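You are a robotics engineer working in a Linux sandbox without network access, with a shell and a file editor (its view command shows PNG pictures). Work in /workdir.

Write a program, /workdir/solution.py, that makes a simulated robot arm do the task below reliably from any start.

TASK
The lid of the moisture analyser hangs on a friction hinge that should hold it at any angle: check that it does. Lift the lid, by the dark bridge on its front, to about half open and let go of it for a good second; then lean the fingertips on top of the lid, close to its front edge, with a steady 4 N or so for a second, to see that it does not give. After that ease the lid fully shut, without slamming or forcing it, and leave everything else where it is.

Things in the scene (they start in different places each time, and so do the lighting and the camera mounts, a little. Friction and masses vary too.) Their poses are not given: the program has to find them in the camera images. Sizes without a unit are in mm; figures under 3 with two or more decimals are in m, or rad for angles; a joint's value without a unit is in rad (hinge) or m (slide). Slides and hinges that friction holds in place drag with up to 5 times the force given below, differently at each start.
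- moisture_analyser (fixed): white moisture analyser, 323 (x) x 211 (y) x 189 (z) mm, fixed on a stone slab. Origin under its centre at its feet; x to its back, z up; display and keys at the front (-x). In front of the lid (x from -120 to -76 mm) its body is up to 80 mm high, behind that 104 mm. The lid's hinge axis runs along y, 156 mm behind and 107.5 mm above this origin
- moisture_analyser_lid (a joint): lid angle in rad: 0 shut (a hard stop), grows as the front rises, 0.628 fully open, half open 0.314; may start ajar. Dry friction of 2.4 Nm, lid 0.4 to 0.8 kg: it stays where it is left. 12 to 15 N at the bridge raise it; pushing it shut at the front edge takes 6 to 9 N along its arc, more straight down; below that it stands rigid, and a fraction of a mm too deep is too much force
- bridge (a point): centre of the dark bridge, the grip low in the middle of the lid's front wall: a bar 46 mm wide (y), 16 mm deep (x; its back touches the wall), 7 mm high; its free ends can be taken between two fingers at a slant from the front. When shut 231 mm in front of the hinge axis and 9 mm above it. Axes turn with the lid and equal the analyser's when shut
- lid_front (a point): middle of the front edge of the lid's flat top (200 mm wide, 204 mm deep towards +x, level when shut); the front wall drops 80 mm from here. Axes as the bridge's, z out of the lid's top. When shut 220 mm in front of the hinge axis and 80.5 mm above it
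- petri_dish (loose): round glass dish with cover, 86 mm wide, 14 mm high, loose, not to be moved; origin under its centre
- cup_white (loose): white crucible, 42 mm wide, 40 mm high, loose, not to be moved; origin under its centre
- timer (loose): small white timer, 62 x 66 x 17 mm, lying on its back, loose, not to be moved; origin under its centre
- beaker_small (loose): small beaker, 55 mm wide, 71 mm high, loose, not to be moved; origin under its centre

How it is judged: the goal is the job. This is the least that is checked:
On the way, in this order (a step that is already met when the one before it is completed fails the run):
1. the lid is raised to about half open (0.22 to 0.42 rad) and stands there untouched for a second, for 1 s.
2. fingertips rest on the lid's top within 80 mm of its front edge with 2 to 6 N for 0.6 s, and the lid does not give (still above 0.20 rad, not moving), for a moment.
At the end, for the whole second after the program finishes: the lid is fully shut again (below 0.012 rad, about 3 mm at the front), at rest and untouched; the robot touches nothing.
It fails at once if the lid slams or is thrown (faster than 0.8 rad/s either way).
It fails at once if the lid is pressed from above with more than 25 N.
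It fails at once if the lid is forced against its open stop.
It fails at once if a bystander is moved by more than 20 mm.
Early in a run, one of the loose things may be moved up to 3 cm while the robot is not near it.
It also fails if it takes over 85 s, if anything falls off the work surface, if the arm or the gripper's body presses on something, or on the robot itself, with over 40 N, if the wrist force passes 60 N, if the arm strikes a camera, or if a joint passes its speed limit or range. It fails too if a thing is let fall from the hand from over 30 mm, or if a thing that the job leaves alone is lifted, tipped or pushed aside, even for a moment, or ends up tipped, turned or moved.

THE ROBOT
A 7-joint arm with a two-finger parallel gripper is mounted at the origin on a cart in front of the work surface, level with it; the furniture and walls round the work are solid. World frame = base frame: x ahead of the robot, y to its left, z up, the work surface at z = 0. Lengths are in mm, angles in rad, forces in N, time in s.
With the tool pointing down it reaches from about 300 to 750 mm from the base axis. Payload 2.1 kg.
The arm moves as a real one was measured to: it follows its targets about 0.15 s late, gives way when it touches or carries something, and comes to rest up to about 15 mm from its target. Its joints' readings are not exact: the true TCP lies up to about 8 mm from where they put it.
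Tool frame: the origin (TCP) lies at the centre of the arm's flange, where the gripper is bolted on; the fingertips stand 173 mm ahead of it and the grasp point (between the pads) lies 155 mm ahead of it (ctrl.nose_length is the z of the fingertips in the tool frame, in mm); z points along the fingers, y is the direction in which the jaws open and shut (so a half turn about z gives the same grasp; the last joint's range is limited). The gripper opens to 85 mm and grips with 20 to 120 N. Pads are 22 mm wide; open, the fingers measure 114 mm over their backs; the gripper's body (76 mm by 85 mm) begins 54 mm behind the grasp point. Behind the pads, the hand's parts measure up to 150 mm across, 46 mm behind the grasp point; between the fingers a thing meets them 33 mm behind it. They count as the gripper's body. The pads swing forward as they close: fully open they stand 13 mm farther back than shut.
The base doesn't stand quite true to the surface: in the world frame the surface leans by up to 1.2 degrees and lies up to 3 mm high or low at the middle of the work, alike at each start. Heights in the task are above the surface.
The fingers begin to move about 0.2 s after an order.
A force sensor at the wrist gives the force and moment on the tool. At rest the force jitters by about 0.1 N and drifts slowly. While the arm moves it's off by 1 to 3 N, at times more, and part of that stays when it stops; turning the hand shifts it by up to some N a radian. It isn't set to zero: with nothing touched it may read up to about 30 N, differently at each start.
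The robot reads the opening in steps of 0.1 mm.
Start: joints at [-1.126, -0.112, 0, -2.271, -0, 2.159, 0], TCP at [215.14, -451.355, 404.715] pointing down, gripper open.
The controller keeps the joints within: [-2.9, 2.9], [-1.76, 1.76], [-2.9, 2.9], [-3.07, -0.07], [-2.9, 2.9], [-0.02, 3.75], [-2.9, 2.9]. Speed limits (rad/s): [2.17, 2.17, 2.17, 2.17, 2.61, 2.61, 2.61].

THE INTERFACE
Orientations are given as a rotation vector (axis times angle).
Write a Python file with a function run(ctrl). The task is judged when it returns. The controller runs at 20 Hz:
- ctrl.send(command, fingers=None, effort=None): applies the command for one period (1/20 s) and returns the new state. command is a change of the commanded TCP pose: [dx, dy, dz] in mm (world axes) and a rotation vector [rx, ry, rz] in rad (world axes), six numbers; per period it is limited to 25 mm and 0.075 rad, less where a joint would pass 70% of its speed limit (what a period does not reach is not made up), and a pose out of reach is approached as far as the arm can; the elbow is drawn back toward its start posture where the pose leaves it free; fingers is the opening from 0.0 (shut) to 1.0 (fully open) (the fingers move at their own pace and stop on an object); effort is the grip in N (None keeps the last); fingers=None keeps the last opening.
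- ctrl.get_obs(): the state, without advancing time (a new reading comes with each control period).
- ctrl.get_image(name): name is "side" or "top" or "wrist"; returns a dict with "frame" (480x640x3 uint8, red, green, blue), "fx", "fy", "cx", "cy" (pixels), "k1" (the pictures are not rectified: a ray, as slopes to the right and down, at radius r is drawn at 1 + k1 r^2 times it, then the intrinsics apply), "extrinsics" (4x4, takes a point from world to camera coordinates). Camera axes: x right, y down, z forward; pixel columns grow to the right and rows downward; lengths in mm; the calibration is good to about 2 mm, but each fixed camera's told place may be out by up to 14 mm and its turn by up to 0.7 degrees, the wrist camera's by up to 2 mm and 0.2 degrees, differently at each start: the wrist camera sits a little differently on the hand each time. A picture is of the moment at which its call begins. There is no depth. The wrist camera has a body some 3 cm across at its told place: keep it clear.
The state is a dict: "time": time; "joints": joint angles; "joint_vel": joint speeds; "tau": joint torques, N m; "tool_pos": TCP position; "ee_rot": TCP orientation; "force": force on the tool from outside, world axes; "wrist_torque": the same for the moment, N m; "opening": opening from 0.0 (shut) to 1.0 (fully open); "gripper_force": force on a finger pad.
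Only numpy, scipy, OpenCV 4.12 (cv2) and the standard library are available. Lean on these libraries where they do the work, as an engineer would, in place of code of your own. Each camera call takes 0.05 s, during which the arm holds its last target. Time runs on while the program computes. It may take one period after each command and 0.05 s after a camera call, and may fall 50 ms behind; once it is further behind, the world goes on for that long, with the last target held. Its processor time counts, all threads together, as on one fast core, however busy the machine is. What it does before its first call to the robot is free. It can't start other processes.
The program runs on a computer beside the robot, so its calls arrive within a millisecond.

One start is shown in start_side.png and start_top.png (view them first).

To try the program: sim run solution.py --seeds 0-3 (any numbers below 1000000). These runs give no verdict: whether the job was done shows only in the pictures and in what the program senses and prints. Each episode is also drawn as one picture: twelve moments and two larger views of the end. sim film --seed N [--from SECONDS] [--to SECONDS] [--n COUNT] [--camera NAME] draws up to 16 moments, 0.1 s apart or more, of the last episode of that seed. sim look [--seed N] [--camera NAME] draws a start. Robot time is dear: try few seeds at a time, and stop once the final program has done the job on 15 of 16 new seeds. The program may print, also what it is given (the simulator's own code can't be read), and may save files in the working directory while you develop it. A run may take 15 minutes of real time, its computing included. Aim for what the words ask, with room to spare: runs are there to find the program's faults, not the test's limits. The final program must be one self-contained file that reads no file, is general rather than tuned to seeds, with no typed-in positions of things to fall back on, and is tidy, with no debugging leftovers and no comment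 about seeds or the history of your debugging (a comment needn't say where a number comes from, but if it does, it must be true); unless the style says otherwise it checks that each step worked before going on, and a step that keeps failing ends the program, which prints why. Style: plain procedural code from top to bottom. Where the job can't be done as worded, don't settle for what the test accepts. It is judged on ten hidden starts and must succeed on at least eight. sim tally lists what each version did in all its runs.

View /workdir/start_side.png

View /workdir/start_top.png

```bash
cd /workdir; ls -la; sim --help; nproc; python3 -V
```

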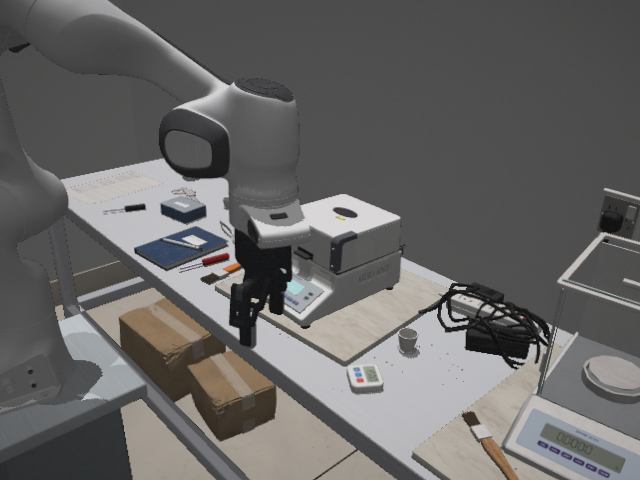

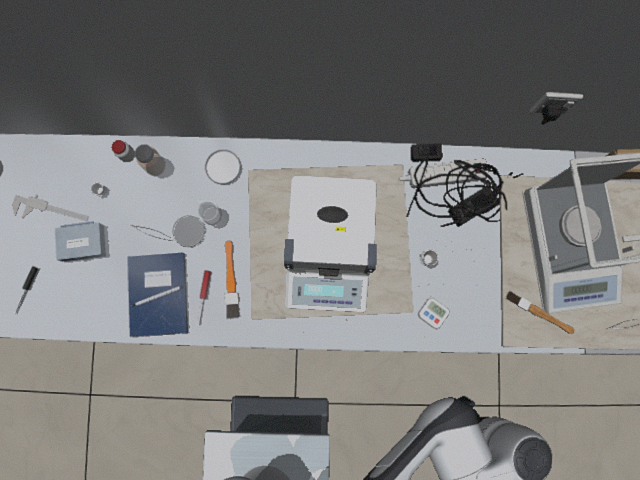

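```text
total 888
drwxr-xr-x  3 agent agent   4096 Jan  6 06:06 .
drwxr-xr-x 23 root  root    4096 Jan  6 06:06 ..
drwxr-xr-x  2 agent agent   4096 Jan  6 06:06 pics
-rw-r--r--  1 agent agent 389891 Jan  1  1970 start_side.png
-rw-r--r--  1 agent agent 502068 Jan  1  1970 start_top.png
usage: sim [-h] {run,look,film,tally} ...

positional arguments:
  {run,look,film,tally}

options:
  -h, --help            show this help message and exit
4
Python 3.13.15
```

```bash
cd /workdir; sim run -h; sim look -h; sim film -h; for s in 1 2 3 4 5 6; do sim look --seed $s --camera top; done; ls pics; python3 -c "import matplotlib, PIL"
```

```text
usage: sim run [-h] [--seeds SEEDS] [--film] program

positional arguments:
  program

options:
  -h, --help     show this help message and exit
  --seeds SEEDS
  --film
usage: sim look [-h] [--seed SEED] [--camera CAMERA]

options:
  -h, --help       show this help message and exit
  --seed SEED
  --camera CAMERA
usage: sim film [-h] [--seed SEED] [--from START] [--to STOP] [--n N]
                [--camera CAMERA]

options:
  -h, --help       show this help message and exit
  --seed SEED
  --from START
  --to STOP
  --n N
  --camera CAMERA
picture: /workdir/pics/look_1.png
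picture: /workdir/pics/look_2.png
picture: /workdir/pics/look_3.png
picture: /workdir/pics/look_4.png
picture: /workdir/pics/look_5.png
picture: /workdir/pics/look_6.png
look_1.png
look_2.png
look_3.png
look_4.png
look_5.png
look_6.png
Traceback (most recent call last):
  File "<string>", line 1, in <module>
    import matplotlib, PIL
ModuleNotFoundError: No module named 'matplotlib'
```

```bash
cd /workdir; python3 -c "
import cv2,numpy as np
ims=[cv2.imread(f'pics/look_{i}.png') for i in range(1,7)]
print(ims[0].shape)
cv2.imwrite('m.png',np.vstack([np.hstack(ims[:3]),np.hstack(ims[3:])]))"
cat > probe.py <<'E'
import numpy as np, cv2, pickle, time
def run(ctrl):
    o=ctrl.get_obs(); print(o, ctrl.nose_length, [a for a in dir(ctrl) if a[0]!='_'])
    for n in ['side','top','wrist']:
        im=ctrl.get_image(n); f=im.pop('frame'); print(n,im); print(np.linalg.inv(im['extrinsics']).round(3))
        cv2.imwrite(f'p_{n}.png',f[...,::-1])
E
sim run probe.py --seeds 1
```

View /workdir/m.png

```text
(480, 640, 3)
seed 1: ran (1.45 s)
  peaks (forces smoothed over 0.04 s; joint_speed as a share of its limit): {'wrist_N': 0.07, 'joint_speed': 0.0}
  printed:
    {'time': 0.0, 'joints': array([-1.12599396e+00, -1.07439837e-01,  6.79760725e-06, -2.27030632e+00,
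            1.01124447e-05,  2.15934372e+00, -1.51974473e-05]), 'joint_vel': array([-0.00140407, -0.00055589,  0.00145201,  0.00184127,  0.00120825,
            0.0009563 ,  0.00049222]), 'tau': array([  0.23313418, -27.1325251 ,   0.15559418,  22.92066813,
             0.58636426,   2.5341184 ,  -0.03664101]), 'tool_pos': array([ 215.33294781, -451.74427189,  402.87003153]), 'ee_rot': array([-2.65513247,  1.67570982,  0.00467024]), 'force': array([  2.75368826, -17.09596581,  -7.81432432]), 'wrist_torque': array([ 0.03706833, -0.00613481,  0.00169357]), 'gripper_force': 0.0, 'opening': 0.9999765807962527} 173.4 ['MotionError', 'get_image', 'get_obs', 'nose_length', 'send']
    side {'fx': 572.7265718314721, 'fy': 572.7265718314721, 'cx': 321.0003281401533, 'cy': 235.7038298286434, 'k1': -0.072458696422034, 'extrinsics': array([[ 7.09388409e-01, -7.04758886e-01, -9.11033429e-03,
            -5.29320645e+02],
           [-3.25894264e-01, -3.16519172e-01, -8.90847093e-01,
             2.62110151e+02],
           [ 6.24948809e-01,  6.34925607e-01, -4.54211910e-01,
             1.06677209e+03],
           [ 0.00000000e+00,  0.00000000e+00,  0.00000000e+00,
             1.00000000e+00]])}
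    [[ 7.09000e-01 -3.26000e-01  6.25000e-01 -2.05764e+02]
     [-7.05000e-01 -3.17000e-01  6.35000e-01 -9.67401e+02]
     [-9.00000e-03 -8.91000e-01 -4.54000e-01  7.13218e+02]
     [ 0.00000e+00  0.00000e+00  0.00000e+00  1.00000e+00]]
    top {'fx': 549.0942244789543, 'fy': 549.0942244789543, 'cx': 319.4129979436249, 'cy': 243.51040947530637, 'k1': -0.10036038437213561, 'extrinsics': array([[-1.88340448e-02, -9.99800992e-01,  6.57692139e-03,
            -8.99600137e+01],
           [-9.91152438e-01,  1.78058991e-02, -1.31528686e-01,
             6.04213782e+02],
           [ 1.31385402e-01, -8.99594883e-03, -9.91290547e-01,
             1.36201709e+03],
           [ 0.00000000e+00,  0.00000000e+00,  0.00000000e+00,
             1.00000000e+00]])}
    [[-1.900000e-02 -9.910000e-01  1.310000e-01  4.182240e+02]
     [-1.000000e+00  1.800000e-02 -9.000000e-03 -8.844800e+01]
     [ 7.000000e-03 -1.320000e-01 -9.910000e-01  1.430218e+03]
     [ 0.000000e+00  0.000000e+00  0.000000e+00  1.000000e+00]]
    wrist {'fx': 479.7165886155178, 'fy': 479.7165886155178, 'cx': 317.6550374421513, 'cy': 243.80955444181635, 'k1': -0.12774428112616412, 'extrinsics': array([[ 9.02820311e-01,  4.30018005e-01,  2.55789180e-05,
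            -6.11002415e+00],
           [ 4.11291232e-01, -8.63520920e-01,  2.91840956e-01,
            -5.15704858e+02],
           [ 1.25518954e-01, -2.63469422e-01, -9.56466861e-01,
             2.32563269e+02],
           [ 0.00000000e+00,  0.00000000e+00,  0.00000000e+00,
             1.00000000e+00]])}
    [[ 9.03000e-01  4.11000e-01  1.26000e-01  1.88430e+02]
     [ 4.30000e-01 -8.64000e-01 -2.63000e-01 -3.81421e+02]
     [ 0.00000e+00  2.92000e-01 -9.56000e-01  3.72943e+02]
     [ 0.00000e+00  0.00000e+00  0.00000e+00  1.00000e+00]]
1 run
```

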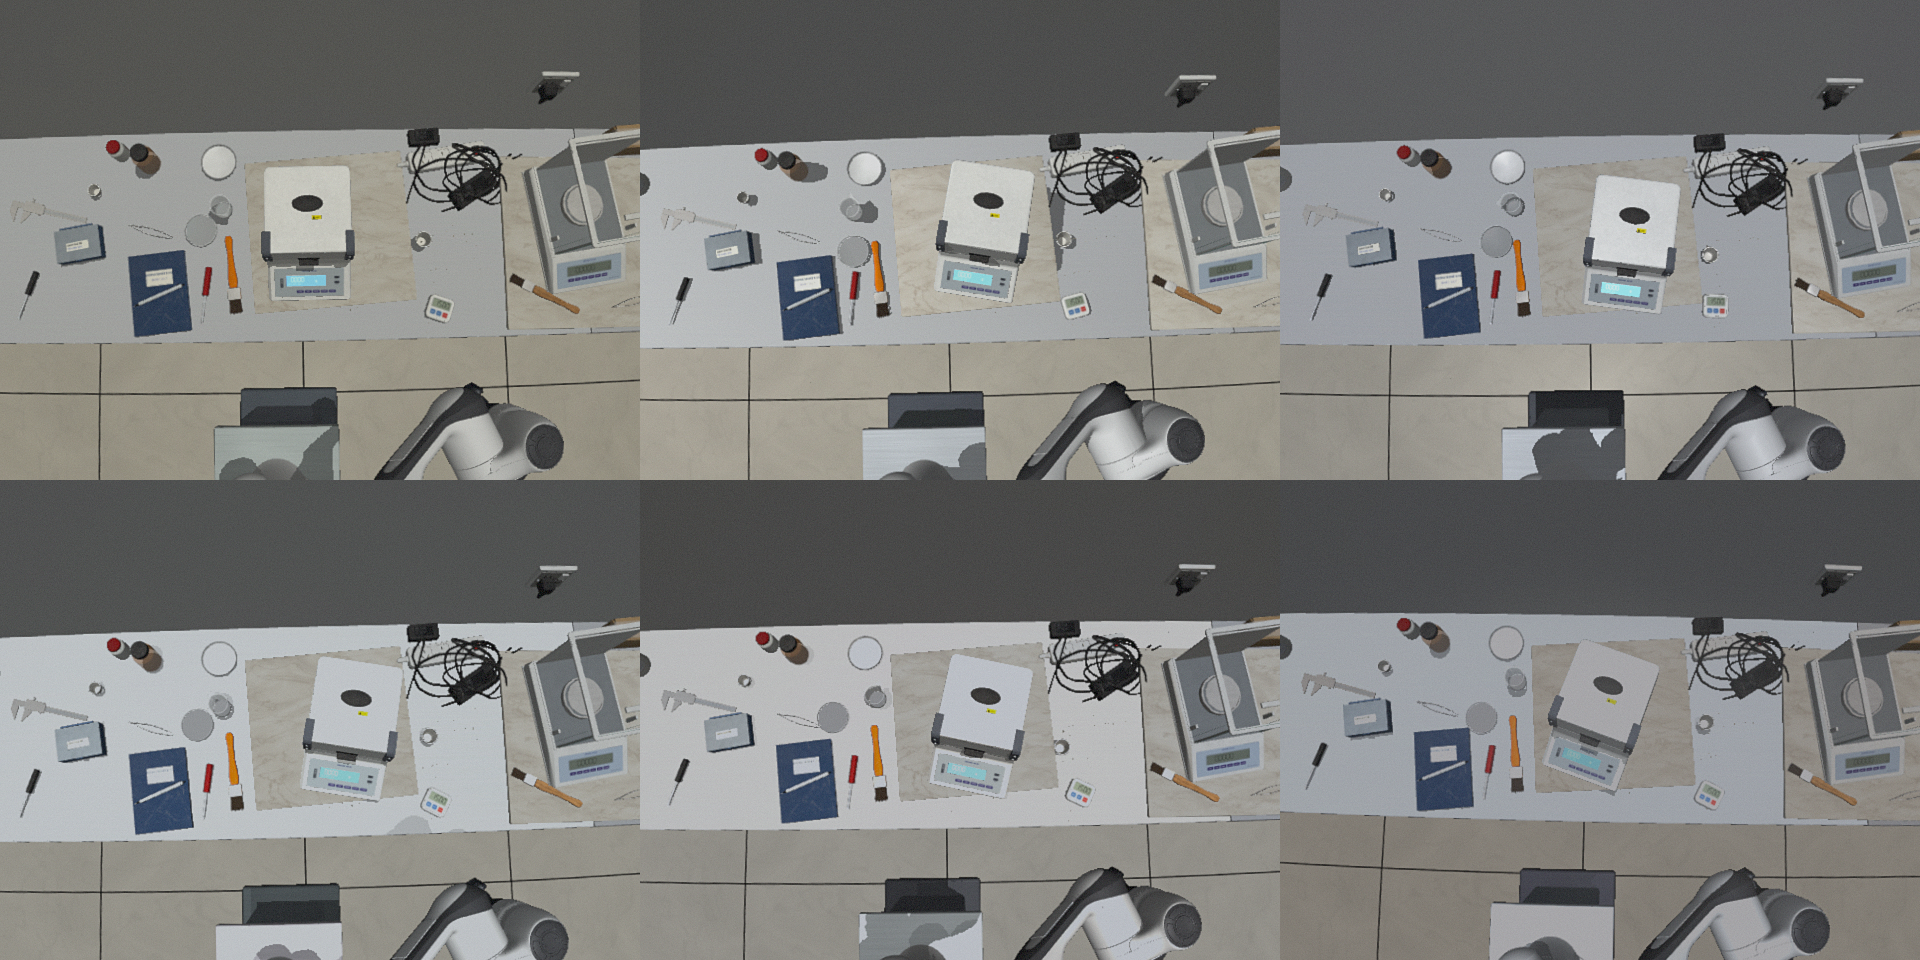

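```bash
cd /workdir; mkdir -p d; cat > probe.py <<'E'
import numpy as np, cv2, pickle, time
from scipy.spatial.transform import Rotation as Ro
def back(im,uv,z):
    K=np.array([[im['fx'],0,im['cx']],[0,im['fy'],im['cy']],[0,0,1]])
    n=cv2.undistortPoints(np.array([[uv]],float),K,np.array([im['k1'],0,0,0]))[0,0]
    T=np.linalg.inv(im['extrinsics']); d=T[:3,:3]@[*n,1]
    return T[:3,3]+d*(z-T[2,3])/d[2]
def hand(yaw,pitch):
    return Ro.from_euler('z',yaw)*Ro.from_euler('y',pitch-np.pi/2)*Ro.from_euler('x',np.pi)
def run(ctrl):
    o=ctrl.get_obs(); P=o['tool_pos'].copy(); R=Ro.from_rotvec(o['ee_rot'])
    D=[]
    def snap(n):
        im=ctrl.get_image(n); im['obs']=ctrl.get_obs(); im['name']=n; D.append(im); cv2.imwrite(f'd/v{len(D)-1}.png',im['frame'][...,::-1]); return im
    def go(p,r,T):
        nonlocal P,R
        n=int(T*20); dp=p-P; dr=(r*R.inv()).as_rotvec(); s=np.diff((1-np.cos(np.linspace(0,np.pi,n+1)))/2)
        for k in s: ctrl.send([*(dp*k),*(dr*k)])
        P=p;R=r
        for i in range(16): o=ctrl.send([0]*6)
        print('err',(o['tool_pos']-p).round(1),(Ro.from_rotvec(o['ee_rot'])*r.inv()).as_rotvec().round(3),'q',o['joints'].round(2),'F',o['force'].round(1))
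    im=snap('top'); c=back(im,(307,203),215); print(c, back(im,(309,262),140))
    b=back(im,(309,262),140)
    go(np.array([400,-50,520.]),hand(0,np.pi/2),3); snap('wrist')
    go(np.array([560,b[1],560.]),hand(0,np.pi/2),2); snap('wrist'); snap('side')
    for pitch,dist,dy,yaw in [(1.2,200,0,0),(1.0,130,0,0),(.8,100,0,0),(.8,100,0,.5),(.8,100,0,-.5),(.7,50,0,0)]:
        r=hand(yaw,pitch); go(b-r.apply([0,0,173+dist]),r,2); snap('wrist')
    snap('side')
    pickle.dump(D,open('d/probe1.pkl','wb'))
E
sim run probe.py --seeds 1; python3 -c "
import cv2,numpy as np
ims=[cv2.imread(f'd/v{i}.png') for i in [1,2,3,4,5,6,7,9,10]]
cv2.imwrite('m.png',np.vstack([np.hstack(ims[:3]),np.hstack(ims[3:6]),np.hstack(ims[6:])]))"
```

View /workdir/m.png

```text
seed 1: ran (25.25 s)
  peaks (forces smoothed over 0.04 s; joint_speed as a share of its limit): {'wrist_N': 0.73, 'joint_speed': 0.71}
  printed:
    [671.95462456 -73.21656697 215.        ] [545.66324796 -74.75776318 140.        ]
    err [-1.4  0.9 -2. ] [ 0.001 -0.029 -0.005] q [-0.34 -0.52  0.18 -2.36  0.1   1.87 -0.2 ] F [  4.3 -12.6  -8.1]
    err [-1.6 -0.  -2. ] [ 0.013 -0.028  0.019] q [-0.22 -0.01  0.08 -1.76  0.02  1.77 -0.16] F [  3.9 -12.9  -7.7]
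    err [3.6 0.2 0.3] [-0.01   0.026 -0.016] q [-0.18 -0.5  -0.   -2.52  0.06  2.36 -0.2 ] F [  3.2 -13.   -6.5]
    err [0.6 0.9 1.3] [-0.     0.02  -0.011] q [-0.08 -0.49 -0.1  -2.82  0.15  2.88 -0.3 ] F [  2.2 -13.3  -6.2]
    err [1.  0.4 1. ] [ 0.018  0.017 -0.013] q [ 0.39 -0.4  -0.55 -2.98  0.23  3.39 -0.44] F [  1.1 -13.   -6. ]
    err [-3.2  0.8 -1.7] [-0.005 -0.005 -0.023] q [ 0.73 -0.68 -1.22 -2.8   0.06  2.99 -1.09] F [  0.8 -12.8  -5.9]
    err [-1.9 -1.3 -1.2] [ 0.019 -0.004  0.021] q [ 0.42 -0.08 -0.03 -2.67  1.56  3.69 -0.84] F [  1.4 -13.8  -5.7]
    err [1.3 2.9 9. ] [ 0.002  0.027 -0.023] q [ 0.86 -0.05 -1.16 -2.92 -0.31  3.74  0.04] F [  1.  -13.   -5.8]
seed 1 drawn, picture: /workdir/pics/film_2_1.png
1 run
```

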